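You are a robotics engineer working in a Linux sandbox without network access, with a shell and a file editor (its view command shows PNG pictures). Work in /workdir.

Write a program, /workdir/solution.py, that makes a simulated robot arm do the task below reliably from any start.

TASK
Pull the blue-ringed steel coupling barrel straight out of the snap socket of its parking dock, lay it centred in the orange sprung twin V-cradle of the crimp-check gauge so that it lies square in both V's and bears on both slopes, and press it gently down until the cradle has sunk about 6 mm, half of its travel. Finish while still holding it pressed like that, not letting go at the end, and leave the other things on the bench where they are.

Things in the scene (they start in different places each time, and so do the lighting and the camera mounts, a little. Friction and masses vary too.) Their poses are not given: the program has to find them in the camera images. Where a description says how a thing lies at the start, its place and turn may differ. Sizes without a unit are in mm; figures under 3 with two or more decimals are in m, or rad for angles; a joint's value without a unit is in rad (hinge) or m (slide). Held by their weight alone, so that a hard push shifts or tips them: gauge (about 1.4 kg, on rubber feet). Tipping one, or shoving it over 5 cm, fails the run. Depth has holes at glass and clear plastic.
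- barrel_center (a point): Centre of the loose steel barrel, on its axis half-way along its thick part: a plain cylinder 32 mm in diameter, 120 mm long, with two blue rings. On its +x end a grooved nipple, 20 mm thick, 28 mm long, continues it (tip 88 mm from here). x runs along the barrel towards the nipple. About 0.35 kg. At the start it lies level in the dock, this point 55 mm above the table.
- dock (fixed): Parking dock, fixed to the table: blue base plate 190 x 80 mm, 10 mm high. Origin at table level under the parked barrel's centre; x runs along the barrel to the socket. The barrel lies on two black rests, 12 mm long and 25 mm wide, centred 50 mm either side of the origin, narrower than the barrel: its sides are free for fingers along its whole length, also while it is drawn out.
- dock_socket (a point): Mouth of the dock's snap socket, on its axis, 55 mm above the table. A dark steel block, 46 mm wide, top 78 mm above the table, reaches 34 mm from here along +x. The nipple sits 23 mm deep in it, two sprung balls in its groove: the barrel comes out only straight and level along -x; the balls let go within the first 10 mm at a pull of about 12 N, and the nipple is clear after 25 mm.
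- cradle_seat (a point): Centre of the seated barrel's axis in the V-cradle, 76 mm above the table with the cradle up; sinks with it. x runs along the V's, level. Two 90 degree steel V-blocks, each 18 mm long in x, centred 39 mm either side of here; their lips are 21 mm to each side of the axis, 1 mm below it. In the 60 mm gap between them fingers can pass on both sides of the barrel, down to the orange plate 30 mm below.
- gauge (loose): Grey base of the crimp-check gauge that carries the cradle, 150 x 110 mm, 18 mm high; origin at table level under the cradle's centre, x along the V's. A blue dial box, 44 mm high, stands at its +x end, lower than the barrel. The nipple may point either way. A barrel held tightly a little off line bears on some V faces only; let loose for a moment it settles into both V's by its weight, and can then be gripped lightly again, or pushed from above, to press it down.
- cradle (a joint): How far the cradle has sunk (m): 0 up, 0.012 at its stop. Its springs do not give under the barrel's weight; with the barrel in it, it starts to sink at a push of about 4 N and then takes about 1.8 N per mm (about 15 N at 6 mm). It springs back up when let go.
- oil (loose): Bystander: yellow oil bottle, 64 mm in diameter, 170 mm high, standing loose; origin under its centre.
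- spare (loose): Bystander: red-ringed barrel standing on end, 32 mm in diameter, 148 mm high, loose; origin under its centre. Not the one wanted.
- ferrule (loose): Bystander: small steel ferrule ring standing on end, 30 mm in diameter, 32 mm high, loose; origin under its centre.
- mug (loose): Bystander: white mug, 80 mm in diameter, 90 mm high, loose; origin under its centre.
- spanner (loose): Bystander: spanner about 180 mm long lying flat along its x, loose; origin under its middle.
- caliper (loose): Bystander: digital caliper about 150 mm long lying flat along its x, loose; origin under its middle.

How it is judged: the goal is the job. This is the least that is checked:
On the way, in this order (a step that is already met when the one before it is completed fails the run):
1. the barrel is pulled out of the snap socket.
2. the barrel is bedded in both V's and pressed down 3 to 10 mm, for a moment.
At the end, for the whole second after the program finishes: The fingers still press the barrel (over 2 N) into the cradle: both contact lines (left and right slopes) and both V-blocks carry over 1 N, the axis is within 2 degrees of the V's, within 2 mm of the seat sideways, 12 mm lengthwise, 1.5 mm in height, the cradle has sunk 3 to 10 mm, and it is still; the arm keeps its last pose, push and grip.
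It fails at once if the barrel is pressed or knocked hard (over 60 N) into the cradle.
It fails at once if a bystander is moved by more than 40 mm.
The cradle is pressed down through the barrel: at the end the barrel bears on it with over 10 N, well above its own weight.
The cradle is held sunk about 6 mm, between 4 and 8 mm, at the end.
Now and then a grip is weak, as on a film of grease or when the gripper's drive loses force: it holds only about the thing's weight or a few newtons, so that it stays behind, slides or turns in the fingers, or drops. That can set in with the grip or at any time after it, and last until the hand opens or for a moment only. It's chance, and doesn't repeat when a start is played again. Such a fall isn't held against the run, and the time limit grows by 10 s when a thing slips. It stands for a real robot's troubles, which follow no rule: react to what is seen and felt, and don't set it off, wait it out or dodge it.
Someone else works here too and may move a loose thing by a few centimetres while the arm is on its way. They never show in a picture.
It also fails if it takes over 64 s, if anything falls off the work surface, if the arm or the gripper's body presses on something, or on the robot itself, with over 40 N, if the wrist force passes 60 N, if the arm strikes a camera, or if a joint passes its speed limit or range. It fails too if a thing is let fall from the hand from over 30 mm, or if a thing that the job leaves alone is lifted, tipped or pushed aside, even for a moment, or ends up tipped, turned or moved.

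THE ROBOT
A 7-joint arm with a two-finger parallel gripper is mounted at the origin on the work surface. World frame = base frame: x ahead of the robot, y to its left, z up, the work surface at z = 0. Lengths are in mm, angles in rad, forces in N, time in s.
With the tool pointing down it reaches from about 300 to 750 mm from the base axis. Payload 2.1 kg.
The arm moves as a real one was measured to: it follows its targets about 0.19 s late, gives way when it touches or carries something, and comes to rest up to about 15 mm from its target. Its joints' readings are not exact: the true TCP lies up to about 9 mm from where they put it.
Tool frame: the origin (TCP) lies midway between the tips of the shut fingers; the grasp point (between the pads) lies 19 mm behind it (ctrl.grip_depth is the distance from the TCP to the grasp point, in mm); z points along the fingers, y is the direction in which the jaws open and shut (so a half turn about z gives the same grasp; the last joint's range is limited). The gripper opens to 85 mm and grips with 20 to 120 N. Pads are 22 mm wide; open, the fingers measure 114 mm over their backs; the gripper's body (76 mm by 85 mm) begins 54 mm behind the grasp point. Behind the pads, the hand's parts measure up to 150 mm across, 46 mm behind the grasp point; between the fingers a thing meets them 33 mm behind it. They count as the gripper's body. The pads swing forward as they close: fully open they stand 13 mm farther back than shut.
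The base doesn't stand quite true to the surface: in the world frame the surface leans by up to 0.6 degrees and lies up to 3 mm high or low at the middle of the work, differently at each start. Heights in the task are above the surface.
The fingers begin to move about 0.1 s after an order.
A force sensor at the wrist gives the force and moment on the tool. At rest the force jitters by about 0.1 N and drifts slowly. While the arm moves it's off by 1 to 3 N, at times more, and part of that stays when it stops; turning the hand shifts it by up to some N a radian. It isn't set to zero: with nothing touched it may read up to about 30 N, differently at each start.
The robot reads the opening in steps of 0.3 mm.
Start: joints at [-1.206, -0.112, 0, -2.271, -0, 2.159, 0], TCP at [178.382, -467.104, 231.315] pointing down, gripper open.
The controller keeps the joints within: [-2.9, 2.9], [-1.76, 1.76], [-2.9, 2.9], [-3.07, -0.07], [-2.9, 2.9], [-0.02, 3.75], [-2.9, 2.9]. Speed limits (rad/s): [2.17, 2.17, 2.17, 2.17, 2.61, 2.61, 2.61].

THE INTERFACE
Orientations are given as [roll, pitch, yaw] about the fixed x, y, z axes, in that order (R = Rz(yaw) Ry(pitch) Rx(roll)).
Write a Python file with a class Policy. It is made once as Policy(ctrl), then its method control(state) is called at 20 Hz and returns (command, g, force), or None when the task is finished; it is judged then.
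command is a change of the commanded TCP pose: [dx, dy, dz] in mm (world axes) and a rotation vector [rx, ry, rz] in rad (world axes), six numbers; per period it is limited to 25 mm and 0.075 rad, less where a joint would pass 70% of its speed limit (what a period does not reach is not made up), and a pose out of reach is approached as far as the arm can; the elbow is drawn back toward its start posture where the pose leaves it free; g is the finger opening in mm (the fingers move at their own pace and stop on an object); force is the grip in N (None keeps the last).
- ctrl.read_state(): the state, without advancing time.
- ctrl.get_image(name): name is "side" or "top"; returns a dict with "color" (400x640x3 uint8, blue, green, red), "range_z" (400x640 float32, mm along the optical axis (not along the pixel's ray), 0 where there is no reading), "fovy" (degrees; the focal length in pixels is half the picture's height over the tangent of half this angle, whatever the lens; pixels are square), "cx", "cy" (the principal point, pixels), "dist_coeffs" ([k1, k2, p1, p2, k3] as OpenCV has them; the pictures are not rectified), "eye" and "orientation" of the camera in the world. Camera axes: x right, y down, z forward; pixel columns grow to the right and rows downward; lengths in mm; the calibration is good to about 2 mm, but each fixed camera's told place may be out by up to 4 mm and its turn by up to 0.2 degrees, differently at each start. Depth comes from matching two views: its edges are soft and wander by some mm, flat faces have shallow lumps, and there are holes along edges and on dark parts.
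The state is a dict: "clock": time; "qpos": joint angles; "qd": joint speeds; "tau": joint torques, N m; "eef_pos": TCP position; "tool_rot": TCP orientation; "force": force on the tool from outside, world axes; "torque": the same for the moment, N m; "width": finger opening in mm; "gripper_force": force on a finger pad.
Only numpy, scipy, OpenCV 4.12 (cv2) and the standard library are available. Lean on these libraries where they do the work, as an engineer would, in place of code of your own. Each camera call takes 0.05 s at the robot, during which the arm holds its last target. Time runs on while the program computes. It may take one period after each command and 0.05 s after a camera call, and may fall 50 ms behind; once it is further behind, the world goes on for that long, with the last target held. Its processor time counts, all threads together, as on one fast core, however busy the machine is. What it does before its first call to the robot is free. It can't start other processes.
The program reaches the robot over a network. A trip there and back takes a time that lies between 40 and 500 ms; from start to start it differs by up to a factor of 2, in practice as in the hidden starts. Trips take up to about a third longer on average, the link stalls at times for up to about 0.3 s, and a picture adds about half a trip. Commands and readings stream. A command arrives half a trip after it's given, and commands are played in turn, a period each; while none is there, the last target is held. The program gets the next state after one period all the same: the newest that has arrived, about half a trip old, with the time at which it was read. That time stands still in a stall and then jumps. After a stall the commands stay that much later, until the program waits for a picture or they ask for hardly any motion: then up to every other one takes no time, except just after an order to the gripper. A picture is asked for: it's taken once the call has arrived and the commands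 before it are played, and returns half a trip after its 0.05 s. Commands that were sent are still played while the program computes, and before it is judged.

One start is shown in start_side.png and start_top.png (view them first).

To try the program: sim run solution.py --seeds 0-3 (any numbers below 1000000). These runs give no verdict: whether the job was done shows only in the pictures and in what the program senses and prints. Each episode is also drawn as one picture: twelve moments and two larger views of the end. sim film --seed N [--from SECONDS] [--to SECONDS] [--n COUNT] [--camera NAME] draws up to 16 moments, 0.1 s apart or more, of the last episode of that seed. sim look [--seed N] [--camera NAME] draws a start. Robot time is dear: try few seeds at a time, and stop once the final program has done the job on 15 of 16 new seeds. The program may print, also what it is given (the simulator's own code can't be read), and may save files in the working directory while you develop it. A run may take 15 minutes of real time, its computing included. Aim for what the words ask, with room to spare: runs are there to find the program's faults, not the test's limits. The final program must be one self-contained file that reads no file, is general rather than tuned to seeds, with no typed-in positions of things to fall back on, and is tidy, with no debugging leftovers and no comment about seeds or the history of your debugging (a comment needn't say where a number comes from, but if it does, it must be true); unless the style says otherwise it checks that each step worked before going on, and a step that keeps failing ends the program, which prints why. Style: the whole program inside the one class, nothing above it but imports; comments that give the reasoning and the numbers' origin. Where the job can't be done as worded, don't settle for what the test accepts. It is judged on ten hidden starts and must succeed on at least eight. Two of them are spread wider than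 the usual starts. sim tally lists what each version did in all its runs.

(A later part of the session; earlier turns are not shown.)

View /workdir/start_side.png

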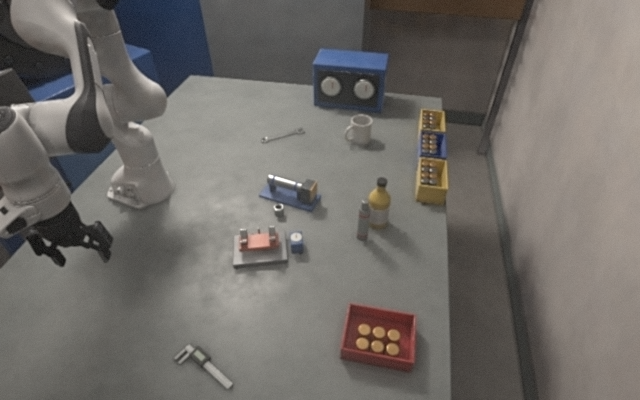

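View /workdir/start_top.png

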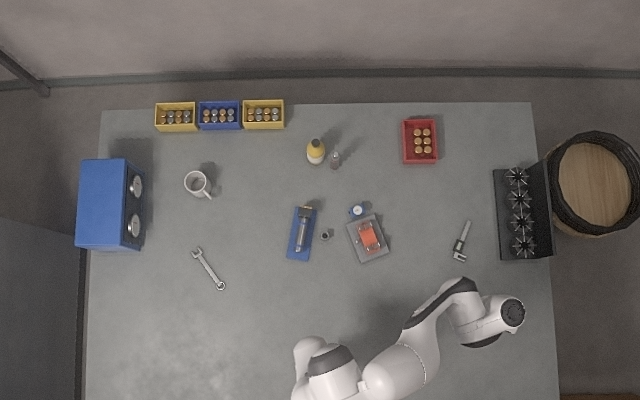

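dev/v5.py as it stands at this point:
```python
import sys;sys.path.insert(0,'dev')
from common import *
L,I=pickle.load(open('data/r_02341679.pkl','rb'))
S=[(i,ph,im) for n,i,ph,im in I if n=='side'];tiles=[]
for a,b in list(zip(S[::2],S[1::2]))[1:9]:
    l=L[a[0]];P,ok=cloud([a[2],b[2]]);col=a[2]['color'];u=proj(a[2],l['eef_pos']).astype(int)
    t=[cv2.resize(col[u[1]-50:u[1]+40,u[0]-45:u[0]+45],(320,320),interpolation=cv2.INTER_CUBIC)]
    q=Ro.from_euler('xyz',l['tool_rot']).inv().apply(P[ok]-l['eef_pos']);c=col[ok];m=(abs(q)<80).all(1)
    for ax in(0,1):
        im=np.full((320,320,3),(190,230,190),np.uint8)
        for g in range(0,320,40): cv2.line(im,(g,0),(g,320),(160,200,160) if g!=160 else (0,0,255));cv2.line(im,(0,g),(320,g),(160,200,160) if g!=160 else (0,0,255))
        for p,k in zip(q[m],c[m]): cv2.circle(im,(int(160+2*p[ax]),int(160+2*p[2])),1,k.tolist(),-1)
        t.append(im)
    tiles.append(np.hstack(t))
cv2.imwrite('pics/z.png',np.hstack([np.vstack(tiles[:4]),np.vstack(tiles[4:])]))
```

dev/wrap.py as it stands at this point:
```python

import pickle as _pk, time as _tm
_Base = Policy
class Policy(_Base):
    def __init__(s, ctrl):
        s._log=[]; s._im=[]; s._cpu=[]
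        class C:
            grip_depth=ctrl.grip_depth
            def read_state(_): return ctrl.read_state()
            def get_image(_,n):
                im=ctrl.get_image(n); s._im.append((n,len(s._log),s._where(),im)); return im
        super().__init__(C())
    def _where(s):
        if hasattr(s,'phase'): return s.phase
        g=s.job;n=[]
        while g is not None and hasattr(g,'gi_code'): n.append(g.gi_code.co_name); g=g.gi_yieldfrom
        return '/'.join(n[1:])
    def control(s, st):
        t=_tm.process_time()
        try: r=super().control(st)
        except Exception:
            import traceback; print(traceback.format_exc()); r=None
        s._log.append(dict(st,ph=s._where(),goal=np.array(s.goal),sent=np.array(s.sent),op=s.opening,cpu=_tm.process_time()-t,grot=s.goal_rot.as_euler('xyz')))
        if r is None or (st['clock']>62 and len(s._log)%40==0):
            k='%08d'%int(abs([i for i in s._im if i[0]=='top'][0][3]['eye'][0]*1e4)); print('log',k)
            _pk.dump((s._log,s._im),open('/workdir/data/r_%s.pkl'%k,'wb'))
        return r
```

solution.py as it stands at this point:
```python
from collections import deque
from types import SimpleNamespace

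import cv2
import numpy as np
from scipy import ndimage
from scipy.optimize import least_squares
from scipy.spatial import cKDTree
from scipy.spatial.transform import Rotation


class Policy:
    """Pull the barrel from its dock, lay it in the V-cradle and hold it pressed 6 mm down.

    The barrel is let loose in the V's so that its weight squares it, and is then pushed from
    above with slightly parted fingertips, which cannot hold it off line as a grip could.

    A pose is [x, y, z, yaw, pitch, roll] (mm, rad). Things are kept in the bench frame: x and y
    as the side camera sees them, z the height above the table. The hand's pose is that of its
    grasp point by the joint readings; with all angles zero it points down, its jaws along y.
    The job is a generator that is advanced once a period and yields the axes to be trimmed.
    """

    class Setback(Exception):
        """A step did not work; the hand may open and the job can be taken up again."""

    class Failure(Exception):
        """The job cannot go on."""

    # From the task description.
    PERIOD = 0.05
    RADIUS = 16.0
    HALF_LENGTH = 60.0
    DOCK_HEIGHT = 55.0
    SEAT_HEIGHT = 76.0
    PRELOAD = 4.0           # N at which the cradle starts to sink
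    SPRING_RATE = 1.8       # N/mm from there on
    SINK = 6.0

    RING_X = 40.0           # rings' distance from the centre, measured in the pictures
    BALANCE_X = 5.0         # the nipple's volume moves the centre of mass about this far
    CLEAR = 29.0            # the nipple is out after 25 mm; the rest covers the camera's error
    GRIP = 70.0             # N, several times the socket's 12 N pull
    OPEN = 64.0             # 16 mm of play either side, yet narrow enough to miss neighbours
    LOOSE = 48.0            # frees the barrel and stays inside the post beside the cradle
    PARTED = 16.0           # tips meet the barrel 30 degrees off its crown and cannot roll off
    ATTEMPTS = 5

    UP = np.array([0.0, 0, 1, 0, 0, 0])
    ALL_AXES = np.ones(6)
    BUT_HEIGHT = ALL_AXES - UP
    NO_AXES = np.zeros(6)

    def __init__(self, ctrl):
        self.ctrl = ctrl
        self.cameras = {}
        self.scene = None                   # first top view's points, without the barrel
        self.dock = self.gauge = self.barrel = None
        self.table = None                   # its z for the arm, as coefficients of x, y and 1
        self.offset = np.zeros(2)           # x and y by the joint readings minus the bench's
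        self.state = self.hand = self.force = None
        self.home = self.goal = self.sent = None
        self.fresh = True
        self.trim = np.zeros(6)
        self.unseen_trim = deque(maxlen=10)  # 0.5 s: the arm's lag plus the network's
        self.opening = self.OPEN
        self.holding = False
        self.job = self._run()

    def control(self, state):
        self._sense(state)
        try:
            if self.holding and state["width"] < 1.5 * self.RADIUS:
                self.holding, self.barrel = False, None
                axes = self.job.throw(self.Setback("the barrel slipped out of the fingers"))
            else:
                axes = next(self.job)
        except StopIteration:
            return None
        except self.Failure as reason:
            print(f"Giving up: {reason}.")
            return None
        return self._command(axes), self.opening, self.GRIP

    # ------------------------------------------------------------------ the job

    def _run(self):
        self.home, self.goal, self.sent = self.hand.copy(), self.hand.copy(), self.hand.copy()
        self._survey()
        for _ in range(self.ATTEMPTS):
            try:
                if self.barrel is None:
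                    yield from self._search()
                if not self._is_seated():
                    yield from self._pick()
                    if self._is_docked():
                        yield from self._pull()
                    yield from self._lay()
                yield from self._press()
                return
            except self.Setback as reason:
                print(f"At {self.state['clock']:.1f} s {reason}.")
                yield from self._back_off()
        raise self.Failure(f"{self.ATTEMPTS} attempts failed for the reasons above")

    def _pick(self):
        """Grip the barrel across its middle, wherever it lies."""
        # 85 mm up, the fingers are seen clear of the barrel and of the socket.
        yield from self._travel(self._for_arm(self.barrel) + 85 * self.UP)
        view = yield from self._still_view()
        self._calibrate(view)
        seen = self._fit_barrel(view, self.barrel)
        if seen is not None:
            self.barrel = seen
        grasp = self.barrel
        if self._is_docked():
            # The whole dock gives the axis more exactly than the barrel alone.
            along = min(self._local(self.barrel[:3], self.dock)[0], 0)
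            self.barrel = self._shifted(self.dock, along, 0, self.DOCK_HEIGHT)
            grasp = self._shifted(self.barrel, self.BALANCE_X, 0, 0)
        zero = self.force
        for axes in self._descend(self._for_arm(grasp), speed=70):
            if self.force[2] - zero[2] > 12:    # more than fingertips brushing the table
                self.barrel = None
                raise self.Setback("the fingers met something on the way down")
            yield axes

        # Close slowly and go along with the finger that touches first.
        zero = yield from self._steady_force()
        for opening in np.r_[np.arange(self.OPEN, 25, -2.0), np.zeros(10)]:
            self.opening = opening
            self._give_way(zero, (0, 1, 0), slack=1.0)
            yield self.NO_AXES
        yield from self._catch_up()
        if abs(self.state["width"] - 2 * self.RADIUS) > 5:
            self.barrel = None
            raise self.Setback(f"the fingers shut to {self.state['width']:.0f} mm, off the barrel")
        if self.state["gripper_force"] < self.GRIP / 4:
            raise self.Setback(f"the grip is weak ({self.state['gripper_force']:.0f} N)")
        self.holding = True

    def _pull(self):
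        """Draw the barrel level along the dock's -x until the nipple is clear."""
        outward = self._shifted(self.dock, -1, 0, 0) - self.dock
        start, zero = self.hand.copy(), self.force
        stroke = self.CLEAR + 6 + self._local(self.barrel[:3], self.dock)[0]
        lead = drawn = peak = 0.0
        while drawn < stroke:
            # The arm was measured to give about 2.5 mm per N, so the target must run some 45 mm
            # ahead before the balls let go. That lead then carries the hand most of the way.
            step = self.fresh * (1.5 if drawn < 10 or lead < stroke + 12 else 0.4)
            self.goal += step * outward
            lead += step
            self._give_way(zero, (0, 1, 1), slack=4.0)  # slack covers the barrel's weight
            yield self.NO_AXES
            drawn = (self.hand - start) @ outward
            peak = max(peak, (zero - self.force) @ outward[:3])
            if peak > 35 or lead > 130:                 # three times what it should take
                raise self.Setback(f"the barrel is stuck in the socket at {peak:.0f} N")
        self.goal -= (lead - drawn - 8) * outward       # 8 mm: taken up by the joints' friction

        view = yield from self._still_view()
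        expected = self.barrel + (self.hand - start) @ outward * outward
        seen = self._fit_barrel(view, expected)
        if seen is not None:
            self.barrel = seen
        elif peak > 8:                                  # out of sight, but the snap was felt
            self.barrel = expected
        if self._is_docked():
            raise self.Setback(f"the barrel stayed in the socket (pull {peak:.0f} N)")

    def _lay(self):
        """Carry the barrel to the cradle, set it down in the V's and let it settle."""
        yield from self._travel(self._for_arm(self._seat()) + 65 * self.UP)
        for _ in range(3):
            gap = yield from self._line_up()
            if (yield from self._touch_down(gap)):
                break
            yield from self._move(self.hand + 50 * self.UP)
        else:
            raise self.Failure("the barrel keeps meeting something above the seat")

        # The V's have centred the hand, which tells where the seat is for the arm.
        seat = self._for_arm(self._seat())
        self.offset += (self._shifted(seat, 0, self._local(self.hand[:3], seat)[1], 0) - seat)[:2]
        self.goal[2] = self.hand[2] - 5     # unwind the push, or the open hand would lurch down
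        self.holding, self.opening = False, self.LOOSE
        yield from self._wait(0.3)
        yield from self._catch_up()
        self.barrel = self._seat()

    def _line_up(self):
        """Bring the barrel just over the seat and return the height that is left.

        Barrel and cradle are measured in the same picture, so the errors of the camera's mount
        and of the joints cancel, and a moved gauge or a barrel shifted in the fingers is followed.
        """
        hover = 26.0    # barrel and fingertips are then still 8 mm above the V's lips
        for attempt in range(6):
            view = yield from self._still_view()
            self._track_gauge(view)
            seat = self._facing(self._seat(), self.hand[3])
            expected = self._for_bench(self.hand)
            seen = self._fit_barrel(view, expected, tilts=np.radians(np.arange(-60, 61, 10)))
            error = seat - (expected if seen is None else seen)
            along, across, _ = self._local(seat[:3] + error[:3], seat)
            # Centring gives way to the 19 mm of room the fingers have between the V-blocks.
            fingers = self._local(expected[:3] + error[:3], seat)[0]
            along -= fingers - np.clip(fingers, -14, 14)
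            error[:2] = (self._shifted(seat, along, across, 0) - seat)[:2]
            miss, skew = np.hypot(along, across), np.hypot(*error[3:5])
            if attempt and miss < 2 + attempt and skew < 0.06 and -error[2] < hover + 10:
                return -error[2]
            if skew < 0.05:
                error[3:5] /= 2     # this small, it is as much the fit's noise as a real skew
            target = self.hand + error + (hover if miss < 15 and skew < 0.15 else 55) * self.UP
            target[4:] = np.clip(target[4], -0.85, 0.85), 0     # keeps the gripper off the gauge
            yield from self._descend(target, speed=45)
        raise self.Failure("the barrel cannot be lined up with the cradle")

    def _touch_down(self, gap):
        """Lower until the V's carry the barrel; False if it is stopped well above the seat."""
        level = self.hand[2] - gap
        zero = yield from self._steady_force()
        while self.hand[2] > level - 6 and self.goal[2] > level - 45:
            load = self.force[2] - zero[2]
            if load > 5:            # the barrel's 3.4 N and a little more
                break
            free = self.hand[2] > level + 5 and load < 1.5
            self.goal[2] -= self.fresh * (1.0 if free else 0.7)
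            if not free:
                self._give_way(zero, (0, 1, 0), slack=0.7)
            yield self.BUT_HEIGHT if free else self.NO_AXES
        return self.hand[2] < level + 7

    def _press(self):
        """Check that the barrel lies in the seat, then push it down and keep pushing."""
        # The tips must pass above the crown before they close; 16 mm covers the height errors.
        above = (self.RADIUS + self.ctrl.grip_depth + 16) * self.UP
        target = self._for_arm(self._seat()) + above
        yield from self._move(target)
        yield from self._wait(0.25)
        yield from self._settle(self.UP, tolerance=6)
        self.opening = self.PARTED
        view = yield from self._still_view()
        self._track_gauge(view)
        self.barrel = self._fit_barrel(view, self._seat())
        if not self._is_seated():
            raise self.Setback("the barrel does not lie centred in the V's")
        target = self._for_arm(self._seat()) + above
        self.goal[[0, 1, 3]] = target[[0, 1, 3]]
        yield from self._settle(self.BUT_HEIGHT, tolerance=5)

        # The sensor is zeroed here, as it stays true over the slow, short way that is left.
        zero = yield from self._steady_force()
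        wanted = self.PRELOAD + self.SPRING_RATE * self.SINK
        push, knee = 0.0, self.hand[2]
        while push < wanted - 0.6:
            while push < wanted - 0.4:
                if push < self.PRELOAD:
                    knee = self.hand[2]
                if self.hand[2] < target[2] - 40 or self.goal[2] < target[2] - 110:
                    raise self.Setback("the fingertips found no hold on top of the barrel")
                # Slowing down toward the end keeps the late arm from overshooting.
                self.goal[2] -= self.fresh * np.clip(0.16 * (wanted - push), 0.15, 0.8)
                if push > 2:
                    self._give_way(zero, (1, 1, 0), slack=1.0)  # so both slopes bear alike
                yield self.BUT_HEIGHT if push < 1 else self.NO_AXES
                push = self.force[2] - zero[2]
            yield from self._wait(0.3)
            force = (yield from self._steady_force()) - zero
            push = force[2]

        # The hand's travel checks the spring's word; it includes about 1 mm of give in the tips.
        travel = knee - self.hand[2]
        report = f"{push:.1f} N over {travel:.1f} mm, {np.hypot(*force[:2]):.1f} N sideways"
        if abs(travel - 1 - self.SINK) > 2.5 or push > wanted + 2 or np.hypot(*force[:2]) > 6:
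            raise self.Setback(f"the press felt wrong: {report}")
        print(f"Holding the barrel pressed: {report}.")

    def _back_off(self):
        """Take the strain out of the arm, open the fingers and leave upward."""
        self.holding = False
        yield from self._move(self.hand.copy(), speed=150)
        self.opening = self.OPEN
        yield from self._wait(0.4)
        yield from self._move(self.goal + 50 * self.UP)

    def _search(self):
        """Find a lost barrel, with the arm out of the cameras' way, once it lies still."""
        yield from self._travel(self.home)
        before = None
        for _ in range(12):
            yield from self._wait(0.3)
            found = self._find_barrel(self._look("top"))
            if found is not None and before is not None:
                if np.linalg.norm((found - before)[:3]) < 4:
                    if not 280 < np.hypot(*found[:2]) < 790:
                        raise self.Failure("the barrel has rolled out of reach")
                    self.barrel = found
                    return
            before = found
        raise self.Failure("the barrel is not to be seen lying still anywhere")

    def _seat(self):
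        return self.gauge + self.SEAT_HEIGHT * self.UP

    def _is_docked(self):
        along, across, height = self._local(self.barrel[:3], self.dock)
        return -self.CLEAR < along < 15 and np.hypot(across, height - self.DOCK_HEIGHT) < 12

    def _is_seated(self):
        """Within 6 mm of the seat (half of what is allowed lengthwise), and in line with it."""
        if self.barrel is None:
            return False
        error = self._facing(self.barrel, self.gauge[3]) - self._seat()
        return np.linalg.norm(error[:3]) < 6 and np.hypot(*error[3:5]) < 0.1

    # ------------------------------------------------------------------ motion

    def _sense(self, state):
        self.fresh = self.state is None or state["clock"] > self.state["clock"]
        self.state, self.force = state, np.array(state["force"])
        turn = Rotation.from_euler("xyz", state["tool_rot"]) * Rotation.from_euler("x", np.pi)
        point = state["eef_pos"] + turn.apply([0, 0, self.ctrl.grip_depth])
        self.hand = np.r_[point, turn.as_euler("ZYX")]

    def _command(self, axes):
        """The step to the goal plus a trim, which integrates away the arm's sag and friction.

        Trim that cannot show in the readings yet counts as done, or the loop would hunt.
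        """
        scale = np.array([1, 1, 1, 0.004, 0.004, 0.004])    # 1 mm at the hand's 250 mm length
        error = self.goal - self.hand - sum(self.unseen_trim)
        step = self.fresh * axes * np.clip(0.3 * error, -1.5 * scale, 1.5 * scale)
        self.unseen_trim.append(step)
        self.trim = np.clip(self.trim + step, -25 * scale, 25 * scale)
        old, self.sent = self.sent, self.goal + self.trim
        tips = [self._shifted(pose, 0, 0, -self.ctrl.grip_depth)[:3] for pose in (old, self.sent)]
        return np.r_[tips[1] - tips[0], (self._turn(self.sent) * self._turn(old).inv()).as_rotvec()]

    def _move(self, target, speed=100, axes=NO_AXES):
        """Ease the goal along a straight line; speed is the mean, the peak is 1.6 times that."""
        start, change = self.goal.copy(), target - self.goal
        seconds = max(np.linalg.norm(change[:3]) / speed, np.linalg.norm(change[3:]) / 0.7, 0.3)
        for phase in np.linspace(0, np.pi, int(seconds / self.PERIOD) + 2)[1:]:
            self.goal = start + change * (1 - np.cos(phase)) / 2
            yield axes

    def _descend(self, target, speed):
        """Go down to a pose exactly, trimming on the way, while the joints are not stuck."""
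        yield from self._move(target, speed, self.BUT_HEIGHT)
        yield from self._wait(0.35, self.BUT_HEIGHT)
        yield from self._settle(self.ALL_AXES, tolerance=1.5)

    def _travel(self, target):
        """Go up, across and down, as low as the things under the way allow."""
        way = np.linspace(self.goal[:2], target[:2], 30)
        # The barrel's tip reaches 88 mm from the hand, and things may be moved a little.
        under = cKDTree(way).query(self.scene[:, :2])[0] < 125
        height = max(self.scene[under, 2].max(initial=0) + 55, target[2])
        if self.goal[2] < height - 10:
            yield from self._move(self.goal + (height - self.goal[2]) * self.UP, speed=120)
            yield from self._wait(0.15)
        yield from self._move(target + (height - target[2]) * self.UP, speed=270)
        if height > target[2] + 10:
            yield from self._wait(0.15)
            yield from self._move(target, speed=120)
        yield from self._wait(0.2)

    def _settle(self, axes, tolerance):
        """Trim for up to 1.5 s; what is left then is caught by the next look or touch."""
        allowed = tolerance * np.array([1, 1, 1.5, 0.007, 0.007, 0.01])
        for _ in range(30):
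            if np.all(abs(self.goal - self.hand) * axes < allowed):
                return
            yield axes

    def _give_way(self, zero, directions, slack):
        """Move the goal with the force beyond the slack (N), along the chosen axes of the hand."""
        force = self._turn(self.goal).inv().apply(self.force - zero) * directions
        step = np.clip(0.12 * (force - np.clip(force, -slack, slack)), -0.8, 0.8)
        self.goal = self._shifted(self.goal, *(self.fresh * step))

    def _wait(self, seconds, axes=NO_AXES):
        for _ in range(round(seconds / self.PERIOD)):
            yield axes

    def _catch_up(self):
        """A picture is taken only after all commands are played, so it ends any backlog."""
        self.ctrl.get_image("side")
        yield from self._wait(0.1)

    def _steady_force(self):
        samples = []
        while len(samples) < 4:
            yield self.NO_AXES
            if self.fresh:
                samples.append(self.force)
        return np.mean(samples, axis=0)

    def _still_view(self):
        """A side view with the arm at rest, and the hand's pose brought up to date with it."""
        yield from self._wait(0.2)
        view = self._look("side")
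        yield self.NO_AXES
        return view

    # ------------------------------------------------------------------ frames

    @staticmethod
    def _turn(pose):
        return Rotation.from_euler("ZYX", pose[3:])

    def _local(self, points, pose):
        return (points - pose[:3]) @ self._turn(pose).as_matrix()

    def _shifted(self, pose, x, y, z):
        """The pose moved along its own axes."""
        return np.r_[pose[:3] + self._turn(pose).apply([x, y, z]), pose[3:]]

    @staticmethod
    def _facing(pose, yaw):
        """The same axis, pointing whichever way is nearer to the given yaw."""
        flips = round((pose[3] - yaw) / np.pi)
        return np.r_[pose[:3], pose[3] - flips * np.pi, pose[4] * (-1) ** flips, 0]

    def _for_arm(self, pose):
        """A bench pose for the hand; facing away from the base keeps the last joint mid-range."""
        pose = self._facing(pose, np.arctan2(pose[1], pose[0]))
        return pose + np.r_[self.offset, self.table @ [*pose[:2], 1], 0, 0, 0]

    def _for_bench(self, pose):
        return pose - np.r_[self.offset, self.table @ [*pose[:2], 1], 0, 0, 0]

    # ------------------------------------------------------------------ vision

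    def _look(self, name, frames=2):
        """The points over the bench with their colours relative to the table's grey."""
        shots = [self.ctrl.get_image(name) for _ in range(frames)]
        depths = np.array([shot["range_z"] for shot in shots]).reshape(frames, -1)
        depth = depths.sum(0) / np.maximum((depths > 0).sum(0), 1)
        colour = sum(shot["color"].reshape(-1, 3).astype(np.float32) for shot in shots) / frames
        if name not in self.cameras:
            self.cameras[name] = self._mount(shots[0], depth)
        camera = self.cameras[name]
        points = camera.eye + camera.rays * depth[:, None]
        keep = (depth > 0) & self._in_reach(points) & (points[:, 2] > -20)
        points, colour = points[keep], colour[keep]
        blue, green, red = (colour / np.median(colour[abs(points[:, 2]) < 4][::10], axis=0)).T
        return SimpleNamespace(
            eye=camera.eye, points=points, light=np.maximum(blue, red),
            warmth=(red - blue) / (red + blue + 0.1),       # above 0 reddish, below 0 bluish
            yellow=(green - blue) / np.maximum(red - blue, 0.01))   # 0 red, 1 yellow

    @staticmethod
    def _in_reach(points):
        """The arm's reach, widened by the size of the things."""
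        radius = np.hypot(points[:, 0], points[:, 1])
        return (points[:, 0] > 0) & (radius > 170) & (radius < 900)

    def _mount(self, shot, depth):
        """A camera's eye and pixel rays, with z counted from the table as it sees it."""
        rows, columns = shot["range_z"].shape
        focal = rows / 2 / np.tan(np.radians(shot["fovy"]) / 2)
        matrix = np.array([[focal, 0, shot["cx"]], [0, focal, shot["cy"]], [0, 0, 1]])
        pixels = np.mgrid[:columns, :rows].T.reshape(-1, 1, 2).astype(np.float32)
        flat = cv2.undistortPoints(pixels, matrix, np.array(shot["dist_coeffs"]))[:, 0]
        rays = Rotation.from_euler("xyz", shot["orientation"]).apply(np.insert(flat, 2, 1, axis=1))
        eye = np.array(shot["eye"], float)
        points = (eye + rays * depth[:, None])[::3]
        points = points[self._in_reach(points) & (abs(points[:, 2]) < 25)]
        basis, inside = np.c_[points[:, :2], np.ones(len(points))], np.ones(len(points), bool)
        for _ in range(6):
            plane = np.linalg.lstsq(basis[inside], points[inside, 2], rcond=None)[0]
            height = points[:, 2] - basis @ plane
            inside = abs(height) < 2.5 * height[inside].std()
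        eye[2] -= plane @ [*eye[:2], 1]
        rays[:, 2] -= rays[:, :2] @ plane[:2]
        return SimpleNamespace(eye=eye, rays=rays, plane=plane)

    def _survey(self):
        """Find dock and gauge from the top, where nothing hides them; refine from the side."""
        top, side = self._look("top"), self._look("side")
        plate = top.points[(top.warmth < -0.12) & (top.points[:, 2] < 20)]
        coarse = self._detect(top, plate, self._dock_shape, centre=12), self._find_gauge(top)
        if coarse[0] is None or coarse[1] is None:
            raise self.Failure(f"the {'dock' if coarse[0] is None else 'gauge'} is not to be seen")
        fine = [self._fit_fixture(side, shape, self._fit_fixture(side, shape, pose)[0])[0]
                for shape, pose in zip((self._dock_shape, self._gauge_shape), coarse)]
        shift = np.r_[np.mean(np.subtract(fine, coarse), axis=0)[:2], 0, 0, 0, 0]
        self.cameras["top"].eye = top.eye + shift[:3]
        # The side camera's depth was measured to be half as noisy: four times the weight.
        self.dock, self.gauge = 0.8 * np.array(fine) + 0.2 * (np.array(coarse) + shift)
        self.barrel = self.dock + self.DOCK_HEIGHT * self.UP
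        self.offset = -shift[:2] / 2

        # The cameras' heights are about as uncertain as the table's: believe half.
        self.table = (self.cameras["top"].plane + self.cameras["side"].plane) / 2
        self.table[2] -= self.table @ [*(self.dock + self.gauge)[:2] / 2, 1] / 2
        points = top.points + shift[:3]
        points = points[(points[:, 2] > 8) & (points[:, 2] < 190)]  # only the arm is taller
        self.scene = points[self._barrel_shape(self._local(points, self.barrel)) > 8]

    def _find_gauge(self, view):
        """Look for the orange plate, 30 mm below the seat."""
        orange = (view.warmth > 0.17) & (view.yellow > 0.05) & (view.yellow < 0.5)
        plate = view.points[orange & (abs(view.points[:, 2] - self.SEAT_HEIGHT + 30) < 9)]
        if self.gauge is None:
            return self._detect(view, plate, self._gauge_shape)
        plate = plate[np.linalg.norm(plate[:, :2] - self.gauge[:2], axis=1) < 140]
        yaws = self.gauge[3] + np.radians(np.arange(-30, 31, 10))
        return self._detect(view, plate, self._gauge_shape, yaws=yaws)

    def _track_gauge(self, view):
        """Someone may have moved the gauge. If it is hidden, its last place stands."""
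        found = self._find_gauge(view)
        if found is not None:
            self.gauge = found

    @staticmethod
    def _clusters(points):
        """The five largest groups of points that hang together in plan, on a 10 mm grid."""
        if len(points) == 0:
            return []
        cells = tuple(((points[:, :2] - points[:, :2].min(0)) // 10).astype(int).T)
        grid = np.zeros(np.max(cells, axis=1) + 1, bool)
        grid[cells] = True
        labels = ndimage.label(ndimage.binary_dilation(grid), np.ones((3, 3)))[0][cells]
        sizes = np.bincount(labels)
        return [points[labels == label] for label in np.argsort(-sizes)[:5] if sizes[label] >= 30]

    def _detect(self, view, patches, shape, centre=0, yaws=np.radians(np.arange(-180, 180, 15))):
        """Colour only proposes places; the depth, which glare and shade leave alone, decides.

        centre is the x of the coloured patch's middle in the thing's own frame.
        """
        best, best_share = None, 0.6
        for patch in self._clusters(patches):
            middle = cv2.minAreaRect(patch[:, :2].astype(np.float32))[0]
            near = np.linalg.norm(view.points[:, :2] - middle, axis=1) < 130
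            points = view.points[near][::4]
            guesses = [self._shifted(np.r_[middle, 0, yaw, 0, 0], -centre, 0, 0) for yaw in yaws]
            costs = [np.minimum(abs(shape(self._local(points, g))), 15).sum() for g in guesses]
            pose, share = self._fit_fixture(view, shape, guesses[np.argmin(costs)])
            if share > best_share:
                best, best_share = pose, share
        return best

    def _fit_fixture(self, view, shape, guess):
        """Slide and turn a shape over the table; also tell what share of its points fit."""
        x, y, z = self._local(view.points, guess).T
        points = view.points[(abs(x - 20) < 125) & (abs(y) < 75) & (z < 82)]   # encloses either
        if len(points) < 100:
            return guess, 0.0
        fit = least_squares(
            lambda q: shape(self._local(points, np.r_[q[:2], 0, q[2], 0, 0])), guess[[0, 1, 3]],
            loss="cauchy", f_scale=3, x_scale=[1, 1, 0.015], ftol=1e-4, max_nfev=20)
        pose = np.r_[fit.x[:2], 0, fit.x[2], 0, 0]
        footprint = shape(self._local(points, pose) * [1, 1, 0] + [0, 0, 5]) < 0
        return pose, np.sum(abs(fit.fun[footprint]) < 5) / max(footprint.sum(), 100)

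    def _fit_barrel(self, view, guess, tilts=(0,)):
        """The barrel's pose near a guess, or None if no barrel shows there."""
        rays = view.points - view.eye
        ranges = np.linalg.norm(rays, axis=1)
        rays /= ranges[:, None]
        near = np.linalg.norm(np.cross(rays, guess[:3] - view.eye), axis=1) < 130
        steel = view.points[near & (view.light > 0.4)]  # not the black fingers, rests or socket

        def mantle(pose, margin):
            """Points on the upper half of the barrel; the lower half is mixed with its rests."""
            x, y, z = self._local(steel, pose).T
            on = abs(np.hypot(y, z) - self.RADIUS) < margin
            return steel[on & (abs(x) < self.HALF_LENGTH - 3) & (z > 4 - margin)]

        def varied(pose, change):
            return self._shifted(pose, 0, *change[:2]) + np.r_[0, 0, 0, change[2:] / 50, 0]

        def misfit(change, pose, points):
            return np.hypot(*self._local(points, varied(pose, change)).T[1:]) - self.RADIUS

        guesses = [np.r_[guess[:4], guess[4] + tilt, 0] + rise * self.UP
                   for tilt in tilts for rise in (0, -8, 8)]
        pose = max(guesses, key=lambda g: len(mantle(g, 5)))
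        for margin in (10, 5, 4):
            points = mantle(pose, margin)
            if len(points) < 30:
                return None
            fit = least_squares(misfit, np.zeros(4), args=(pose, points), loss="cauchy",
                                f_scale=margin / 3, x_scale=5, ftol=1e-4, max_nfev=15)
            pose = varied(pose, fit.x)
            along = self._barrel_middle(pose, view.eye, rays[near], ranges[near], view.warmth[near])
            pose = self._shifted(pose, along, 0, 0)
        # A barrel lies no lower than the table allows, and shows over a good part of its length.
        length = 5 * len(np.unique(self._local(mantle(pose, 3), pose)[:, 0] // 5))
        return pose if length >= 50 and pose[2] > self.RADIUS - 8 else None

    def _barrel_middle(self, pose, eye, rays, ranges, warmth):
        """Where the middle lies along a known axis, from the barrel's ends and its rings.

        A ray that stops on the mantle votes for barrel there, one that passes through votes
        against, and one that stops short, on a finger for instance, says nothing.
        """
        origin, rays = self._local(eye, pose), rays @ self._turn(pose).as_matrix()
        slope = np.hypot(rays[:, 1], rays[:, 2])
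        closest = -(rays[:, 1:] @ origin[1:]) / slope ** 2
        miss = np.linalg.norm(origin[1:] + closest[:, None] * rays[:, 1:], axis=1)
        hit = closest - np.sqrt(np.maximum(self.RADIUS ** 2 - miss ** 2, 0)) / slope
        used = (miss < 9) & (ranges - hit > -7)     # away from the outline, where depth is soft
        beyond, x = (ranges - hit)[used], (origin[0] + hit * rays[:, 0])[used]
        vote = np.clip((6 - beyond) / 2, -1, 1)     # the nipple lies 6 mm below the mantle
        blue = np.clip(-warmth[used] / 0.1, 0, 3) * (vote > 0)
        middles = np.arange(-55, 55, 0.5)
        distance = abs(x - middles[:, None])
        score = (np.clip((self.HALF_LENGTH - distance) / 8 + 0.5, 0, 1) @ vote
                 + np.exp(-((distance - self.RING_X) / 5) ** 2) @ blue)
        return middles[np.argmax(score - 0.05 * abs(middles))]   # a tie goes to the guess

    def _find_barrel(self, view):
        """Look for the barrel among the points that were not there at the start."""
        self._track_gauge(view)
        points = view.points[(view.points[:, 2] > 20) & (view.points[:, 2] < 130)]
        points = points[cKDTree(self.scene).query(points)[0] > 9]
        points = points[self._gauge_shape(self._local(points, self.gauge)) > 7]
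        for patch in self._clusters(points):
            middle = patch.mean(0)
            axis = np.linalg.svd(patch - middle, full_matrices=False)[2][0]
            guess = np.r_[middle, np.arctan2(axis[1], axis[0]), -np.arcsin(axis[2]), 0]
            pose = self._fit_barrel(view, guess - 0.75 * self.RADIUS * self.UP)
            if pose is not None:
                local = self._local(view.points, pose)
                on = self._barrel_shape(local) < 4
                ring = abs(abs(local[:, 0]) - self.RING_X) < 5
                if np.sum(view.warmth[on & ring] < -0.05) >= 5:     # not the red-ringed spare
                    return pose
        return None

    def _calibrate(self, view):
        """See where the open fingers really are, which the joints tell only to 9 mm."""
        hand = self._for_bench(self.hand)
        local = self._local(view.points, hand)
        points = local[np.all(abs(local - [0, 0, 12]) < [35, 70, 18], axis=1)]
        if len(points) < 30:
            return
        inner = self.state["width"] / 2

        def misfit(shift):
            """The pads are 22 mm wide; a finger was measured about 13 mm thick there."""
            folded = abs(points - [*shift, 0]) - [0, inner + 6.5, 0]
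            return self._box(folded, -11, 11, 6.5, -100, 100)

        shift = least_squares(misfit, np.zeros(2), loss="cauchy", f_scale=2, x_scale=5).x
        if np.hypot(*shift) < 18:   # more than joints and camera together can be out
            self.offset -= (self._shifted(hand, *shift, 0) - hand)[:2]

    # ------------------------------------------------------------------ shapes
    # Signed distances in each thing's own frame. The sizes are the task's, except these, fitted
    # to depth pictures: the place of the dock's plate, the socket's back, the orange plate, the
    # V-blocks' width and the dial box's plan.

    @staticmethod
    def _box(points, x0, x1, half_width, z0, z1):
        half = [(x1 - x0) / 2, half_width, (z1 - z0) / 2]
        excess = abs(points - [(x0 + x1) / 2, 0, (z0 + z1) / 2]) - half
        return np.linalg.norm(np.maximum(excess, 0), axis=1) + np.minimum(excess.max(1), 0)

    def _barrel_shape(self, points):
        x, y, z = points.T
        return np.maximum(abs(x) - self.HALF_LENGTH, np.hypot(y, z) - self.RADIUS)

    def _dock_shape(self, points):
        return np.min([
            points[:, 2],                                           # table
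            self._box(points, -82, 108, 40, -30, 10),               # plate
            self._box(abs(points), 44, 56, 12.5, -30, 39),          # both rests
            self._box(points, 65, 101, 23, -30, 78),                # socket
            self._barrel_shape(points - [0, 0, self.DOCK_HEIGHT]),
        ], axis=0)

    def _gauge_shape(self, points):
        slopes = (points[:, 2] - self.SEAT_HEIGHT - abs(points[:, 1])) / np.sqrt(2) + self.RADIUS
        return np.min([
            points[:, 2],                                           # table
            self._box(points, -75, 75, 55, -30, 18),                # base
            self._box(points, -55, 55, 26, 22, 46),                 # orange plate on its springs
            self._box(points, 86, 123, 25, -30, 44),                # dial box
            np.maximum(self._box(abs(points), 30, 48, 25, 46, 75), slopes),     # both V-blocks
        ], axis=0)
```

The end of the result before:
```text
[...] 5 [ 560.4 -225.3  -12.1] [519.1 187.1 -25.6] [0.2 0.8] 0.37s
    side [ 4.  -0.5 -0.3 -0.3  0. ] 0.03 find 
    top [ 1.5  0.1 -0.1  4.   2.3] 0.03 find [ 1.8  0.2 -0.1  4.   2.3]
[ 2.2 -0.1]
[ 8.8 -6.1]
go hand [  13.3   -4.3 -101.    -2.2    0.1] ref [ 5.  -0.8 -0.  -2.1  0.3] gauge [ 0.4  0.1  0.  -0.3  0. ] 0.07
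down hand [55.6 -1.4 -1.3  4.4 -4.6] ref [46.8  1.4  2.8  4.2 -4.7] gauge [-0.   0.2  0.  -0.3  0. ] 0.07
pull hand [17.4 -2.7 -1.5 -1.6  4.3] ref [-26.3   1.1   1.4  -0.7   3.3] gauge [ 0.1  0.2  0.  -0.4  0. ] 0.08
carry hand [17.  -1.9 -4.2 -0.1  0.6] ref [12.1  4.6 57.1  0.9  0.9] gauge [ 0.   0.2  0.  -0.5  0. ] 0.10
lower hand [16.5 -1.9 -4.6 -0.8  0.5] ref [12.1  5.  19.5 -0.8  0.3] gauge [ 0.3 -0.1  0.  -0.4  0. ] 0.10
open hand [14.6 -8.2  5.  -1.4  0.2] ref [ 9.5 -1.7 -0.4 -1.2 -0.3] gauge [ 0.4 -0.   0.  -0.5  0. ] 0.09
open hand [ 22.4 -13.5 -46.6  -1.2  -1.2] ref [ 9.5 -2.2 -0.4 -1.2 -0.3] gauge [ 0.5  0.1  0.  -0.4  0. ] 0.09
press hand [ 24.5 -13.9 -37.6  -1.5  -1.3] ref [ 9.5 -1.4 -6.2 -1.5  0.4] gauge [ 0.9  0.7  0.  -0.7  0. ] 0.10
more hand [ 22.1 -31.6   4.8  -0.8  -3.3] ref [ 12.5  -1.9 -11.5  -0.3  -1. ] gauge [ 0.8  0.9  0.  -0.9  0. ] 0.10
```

```bash
cd /workdir; python3 - <<'E'
s=open('solution.py').read()
s=s.replace("""        steel = view.points[near & (view.light > 0.4)]  # not the black fingers, rests or socket
""","""        near[near] = self._socket_shape(self._local(view.points[near], self.dock)) > 5
        steel = view.points[near & (view.light > 0.4)]  # not the black fingers or rests
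""")
s=s.replace("""            self._box(points, 65, 101, 23, -30, 78),                # socket
""","""            self._socket_shape(points),
""")
s=s.replace("""    def _dock_shape(self""","""    def _socket_shape(self, points):
        return self._box(points, 65, 101, 23, -30, 78)

    def _dock_shape(self""")
open('solution.py','w').write(s)
E
cat > dev/votes.py <<'E'
import sys,cv2,numpy as np,types
src=open('solution.py').read().replace("        middles = np.arange(-55","        self.dbg=(x,beyond,warmth[used])\n        middles = np.arange(-55").replace("        # A barrel lies no lower","        DBG.append(self.dbg)\n        # A barrel")
m=types.ModuleType('solution');m.DBG=[];exec(src,m.__dict__);sys.modules['solution']=m
exec(open('dev/off.py').read())
T=[]
D=[d for i,d in enumerate(m.DBG) if i>=18 or i%3<2]
for i,(x,b,w) in enumerate(D[:21]):
    im=np.full((200,600,3),255,np.uint8)
    for g in(-60,-40,0,40,60): cv2.line(im,(300+3*g,0),(300+3*g,200),(200,200,200))
    cv2.line(im,(0,100),(600,100),(200,200,200));cv2.rectangle(im,(0,0),(600,200),0);cv2.putText(im,str(i),(5,20),0,.6,0)
    for a,c,d in zip(x,b,w):
        cv2.circle(im,(int(300+3*a),int(100+4*min(c,24))),2,(0,0,0),-1);cv2.circle(im,(int(300+3*a),int(70+200*d)),1,(255,0,0),-1)
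    T.append(im)
T+=[T[0]*0]*(21-len(T))
cv2.imwrite('pics/z.png',np.vstack([np.hstack(T[i:i+3]) for i in range(0,21,3)]))
E
python3 dev/votes.py
```

View /workdir/pics/z.png

```text
0 [531.6 196.8 -27.2] [ 604.4 -196.1   13.8] [ 1.9 -0.4] 1.06s
    side [ 4.  -0.3 -0.2 -0.9 -0.2] 0.03 find 
    top [ 2.5 -2.5 -4.   2.2  0.8] 0.04 find [ 2.2 -2.8 -3.7  2.5  1. ]
1 [ 624.6 -185.6   26. ] [639.  248.4  -5.4] [-2.2  5. ] 1.07s
    side [ 1.  -0.9 -0.7 -1.5 -0.1] 0.04 find 
    top [-0.  -0.6 -1.5 -5.6  0.4] 0.03 find [-0.  -0.6 -1.5 -5.2  0.6]
2 [521.7 277.9 -23.2] [ 646.9 -173.9  -24.7] [ 1.5 -1.4] 1.00s
    side [ 4.5 -1.4  0.5  0.7 -1.4] 0.04 find 
    top [ 2.   1.7 -0.8  0.3 -1.8] 0.03 find [ 1.8  1.9 -0.8  0.4 -1.8]
3 [ 451.  -124.9    4.4] [563.2 253.5 -20. ] [-0.4 -2.8] 1.06s
    side [ 2.  -0.9 -0.6 -1.2  0.5] 0.03 find 
    top [ 2.4 -0.5 -0.8 -3.2  2.5] 0.03 find [ 2.7  0.2 -0.7  0.4  1.2]
4 [524.7 247.3 -24.3] [ 488.4 -222.1  -18.7] [-0.8 -0.6] 0.99s
    side [ 5.  -0.6 -0.6  1.   1.2] 0.03 find 
    top [ 5.9  3.   0.6  1.5 -4.5] 0.03 find [ 4.4  3.  -0.3 -1.2 -1.7]
5 [ 560.4 -225.3  -12.1] [519.1 187.1 -25.6] [0.2 0.8] 0.83s
    side [ 3.  -0.5 -0.3 -0.4  0.1] 0.04 find 
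    top [ 1.   0.1 -0.   3.9  2.5] 0.03 find [ 0.9  0.1 -0.   3.8  2.5]
[ 2.2 -0.1]
[ 8.8 -6.1]
go hand [  12.8   -4.3 -101.    -2.2    0.2] ref [ 4.5 -0.8 -0.  -2.1  0.3] gauge [ 0.4  0.1  0.  -0.3  0. ] 0.08
down hand [ 9.8 -4.5 -4.2  1.8 -0.6] ref [ 1.  -1.5 -0.2  1.6 -0.7] gauge [-0.   0.2  0.  -0.3  0. ] 0.08
pull hand [17.4 -2.7 -1.5 -1.6  4.3] ref [-26.3   1.1   1.4  -0.7   3.3] gauge [ 0.1  0.2  0.  -0.4  0. ] 0.09
carry hand [17.  -1.9 -4.2 -0.1  0.6] ref [12.1  4.6 57.1  0.9  0.9] gauge [ 0.   0.2  0.  -0.5  0. ] 0.12
lower hand [16.5 -1.9 -4.6 -0.8  0.5] ref [12.1  5.  19.5 -0.8  0.3] gauge [ 0.3 -0.1  0.  -0.4  0. ] 0.12
open hand [14.6 -8.2  5.  -1.4  0.2] ref [ 9.5 -1.7 -0.4 -1.2 -0.3] gauge [ 0.4 -0.   0.  -0.5  0. ] 0.11
open hand [ 22.4 -13.5 -46.6  -1.2  -1.2] ref [ 9.5 -2.2 -0.4 -1.2 -0.3] gauge [ 0.5  0.1  0.  -0.4  0. ] 0.10
press hand [ 24.5 -13.9 -37.6  -1.5  -1.3] ref [ 9.5 -1.4 -6.2 -1.5  0.4] gauge [ 0.9  0.7  0.  -0.7  0. ] 0.14
more hand [ 22.1 -31.6   4.8  -0.8  -3.3] ref [ 12.5  -1.9 -11.5  -0.3  -1. ] gauge [ 0.8  0.9  0.  -0.9  0. ] 0.12
```

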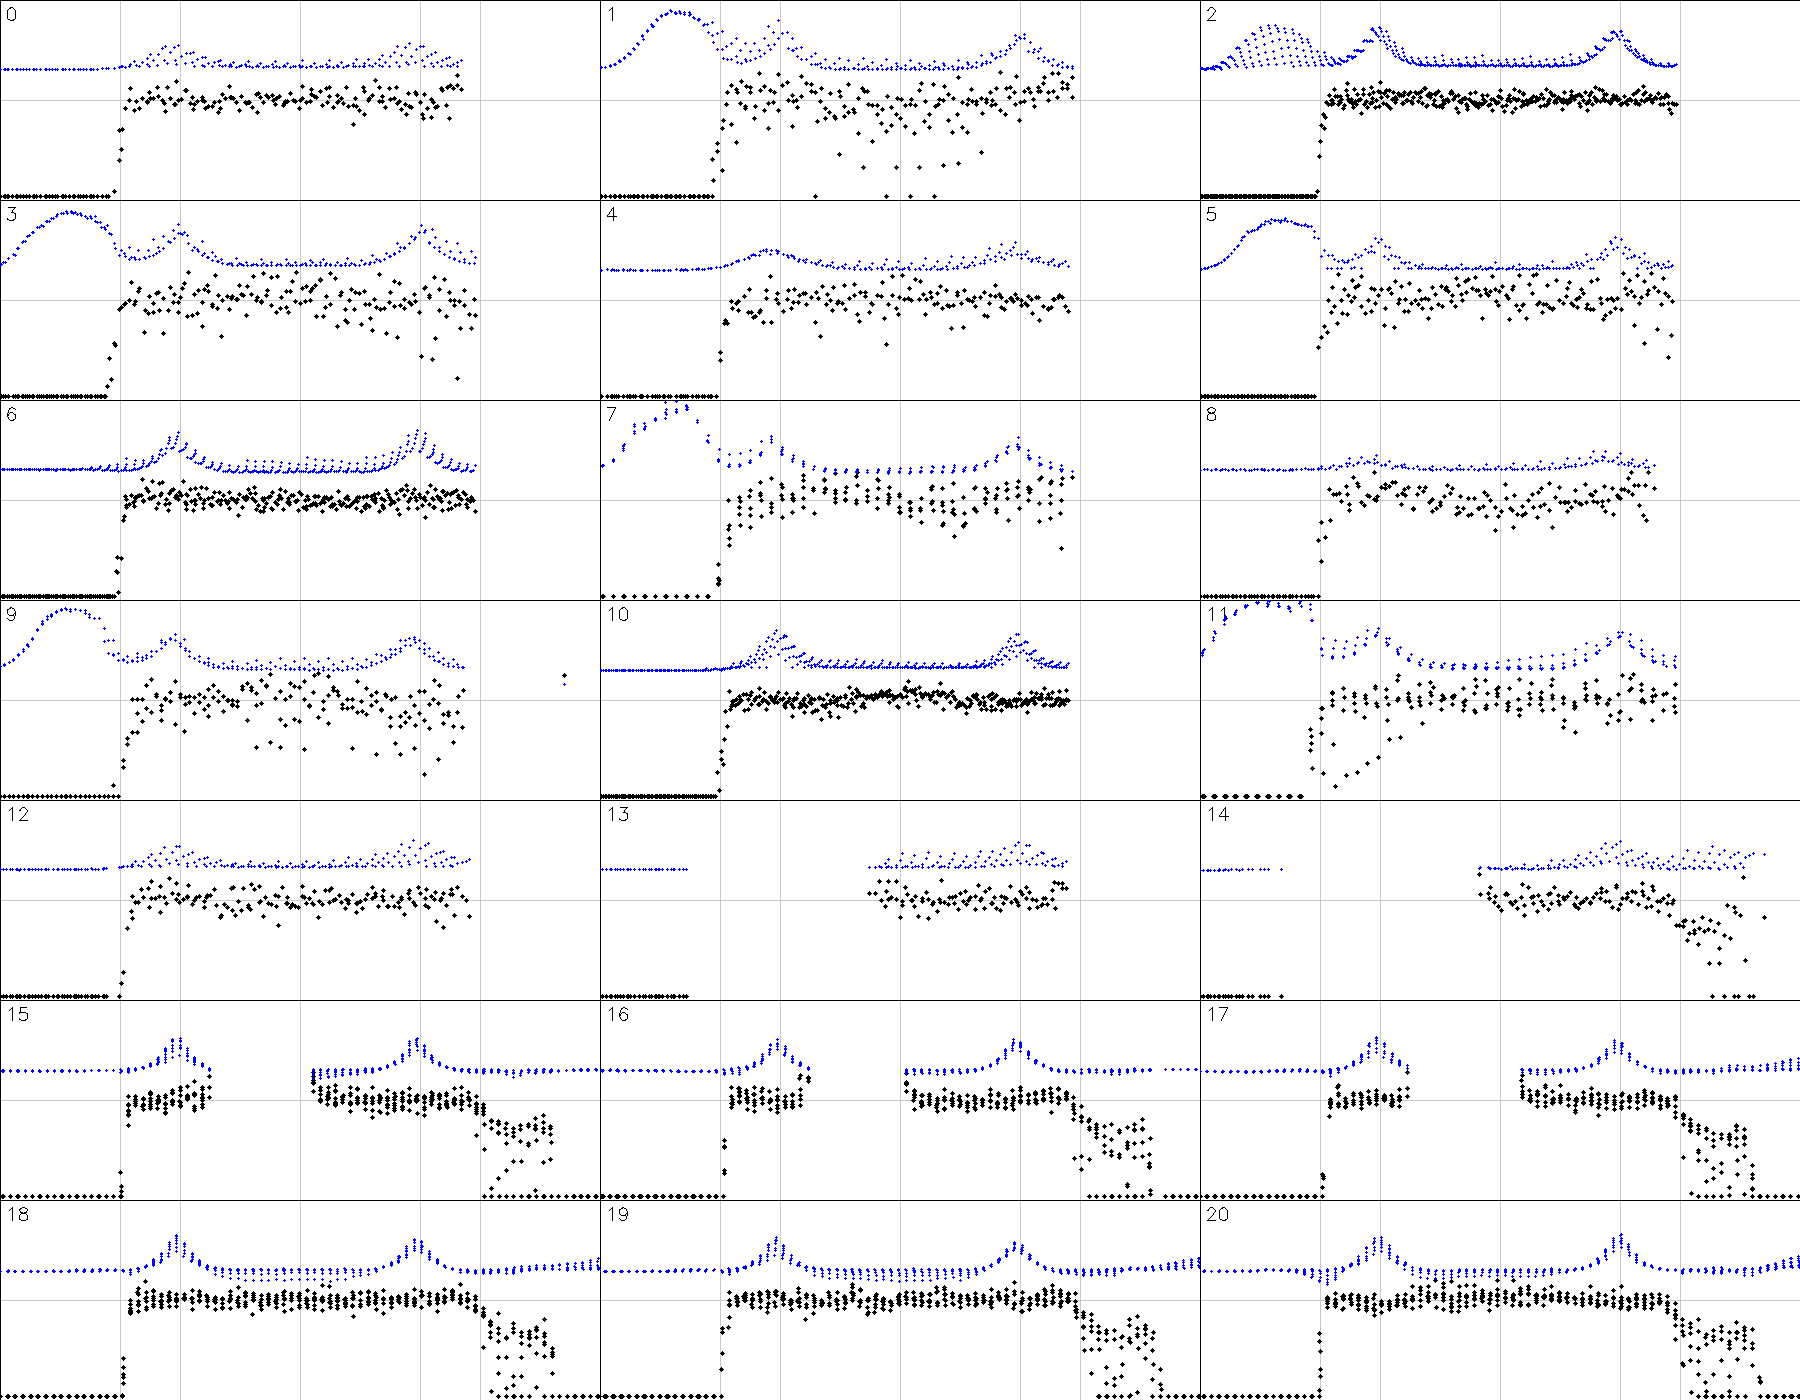

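```bash
cd /workdir; python3 - <<'E'
s=open('solution.py').read()
def r(a,b):
    global s
    assert s.count(a)==1,a
    s=s.replace(a,b)
r("""                    if self._is_docked():
                        yield from self._pull()""","""                    while self._is_docked():
                        yield from self._pull()""")
r("stroke = self.CLEAR + 6 +","stroke = self.CLEAR + 9 +")
r("""        if seen is not None:
            self.barrel = seen
        elif peak > 8:                                  # out of sight, but the snap was felt
            self.barrel = expected
        if self._is_docked():
""","""        if seen is None:                                # hidden: go by whether the snap was felt
            seen = expected if peak > 8 else self.barrel
        followed, self.barrel = (seen - self.barrel) @ outward, seen
        if self._is_docked() and followed < 12:         # the balls hold over the first 10 mm
""")
r("""        self.barrel = self.dock + self.DOCK_HEIGHT * self.UP
""","""        parked = self._fit_barrel(side, self.dock + self.DOCK_HEIGHT * self.UP)
        if parked is not None:      # lengthwise, the rings are a sharper mark than the dock
            along = np.clip(self._local(parked[:3], self.dock)[0], -5, 5)
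            self.dock = self._shifted(self.dock, along, 0, 0)
        self.barrel = self.dock + self.DOCK_HEIGHT * self.UP
""")
r("self.dock)) > 5","self.dock)) > 7")
r("np.clip(fingers, -14, 14)","np.clip(fingers, -13, 13)")
open('solution.py','w').write(s)
w=open('dev/wrap.py').read()
w=w.replace("    def _where(s):","""    def _rel(s,b,ref):
        if b is None: return None
        b=s._facing(b,ref[3]);return np.r_[s._local(b[:3],ref),(b-ref)[3:5]*57.3].round(1).tolist()
    def _fit_barrel(s,v,g,**k):
        b=super()._fit_barrel(v,g,**k);import sys
        w=sys._getframe(1).f_code.co_name
        if w!='_survey': print('  %.1f'%s.state['clock'],w,s._rel(b,s.dock+55*s.UP if w in('_pick','_pull') else s._seat()),'in hand',s._rel(b,s._for_bench(s.hand)),'off',s.offset.round(1))
        return b
    def _track_gauge(s,v):
        g=s.gauge;super()._track_gauge(v)
        if g is s.gauge: print('  GAUGE NOT SEEN')
        elif np.linalg.norm((g-s.gauge)*[1,1,1,57,0,0])>2.5: print('  GAUGE MOVED',s._rel(s.gauge,g))
    def _where(s):""").replace("            k='%08d'","            if r is None and s.gauge is not None: s._fit_barrel(s._look('side',3),s._seat()); print('  dock',(s.dock*[1,1,0,57.3,0,0])[[0,1,3]].round(),'gauge',(s.gauge*[1,1,0,57.3,0,0])[[0,1,3]].round())\n            k='%08d'")
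open('dev/wrap.py','w').write(w)
E
cat solution.py dev/wrap.py > dev/t.py; sim run dev/t.py --seeds 0-2
```

```text
seed 0: stopped at 0.66 s: the program stopped with an error, or used up its computing time (0.66 s)
  peaks (forces smoothed over 0.04 s; joint_speed as a share of its limit): {'wrist_N': 0.04, 'joint_speed': 0.0}
  printed:
    Traceback (most recent call last):
      File "/workdir/dev/t.py", line 731, in control
        s._log.append(dict(st,ph=s._where(),goal=np.array(s.goal),sent=np.array(s.sent),op=s.opening,cpu=_tm.process_time()-t,grot=s.goal_rot.as_euler('xyz')))
                                                                                                                                   ^^^^^^^^^^
    AttributeError: 'Policy' object has no attribute 'goal_rot'
seed 1: stopped at 0.72 s: the program stopped with an error, or used up its computing time (0.72 s)
  peaks (forces smoothed over 0.04 s; joint_speed as a share of its limit): {'wrist_N': 0.08, 'joint_speed': 0.0}
  printed:
    Traceback (most recent call last):
      File "/workdir/dev/t.py", line 731, in control
        s._log.append(dict(st,ph=s._where(),goal=np.array(s.goal),sent=np.array(s.sent),op=s.opening,cpu=_tm.process_time()-t,grot=s.goal_rot.as_euler('xyz')))
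                                                                                                                                   ^^^^^^^^^^
    AttributeError: 'Policy' object has no attribute 'goal_rot'
seed 2: stopped at 0.73 s: the program stopped with an error, or used up its computing time (0.73 s)
  peaks (forces smoothed over 0.04 s; joint_speed as a share of its limit): {'wrist_N': 0.06, 'joint_speed': 0.0}
  printed:
    Traceback (most recent call last):
      File "/workdir/dev/t.py", line 731, in control
        s._log.append(dict(st,ph=s._where(),goal=np.array(s.goal),sent=np.array(s.sent),op=s.opening,cpu=_tm.process_time()-t,grot=s.goal_rot.as_euler('xyz')))
                                                                                                                                   ^^^^^^^^^^
    AttributeError: 'Policy' object has no attribute 'goal_rot'
3 run
```

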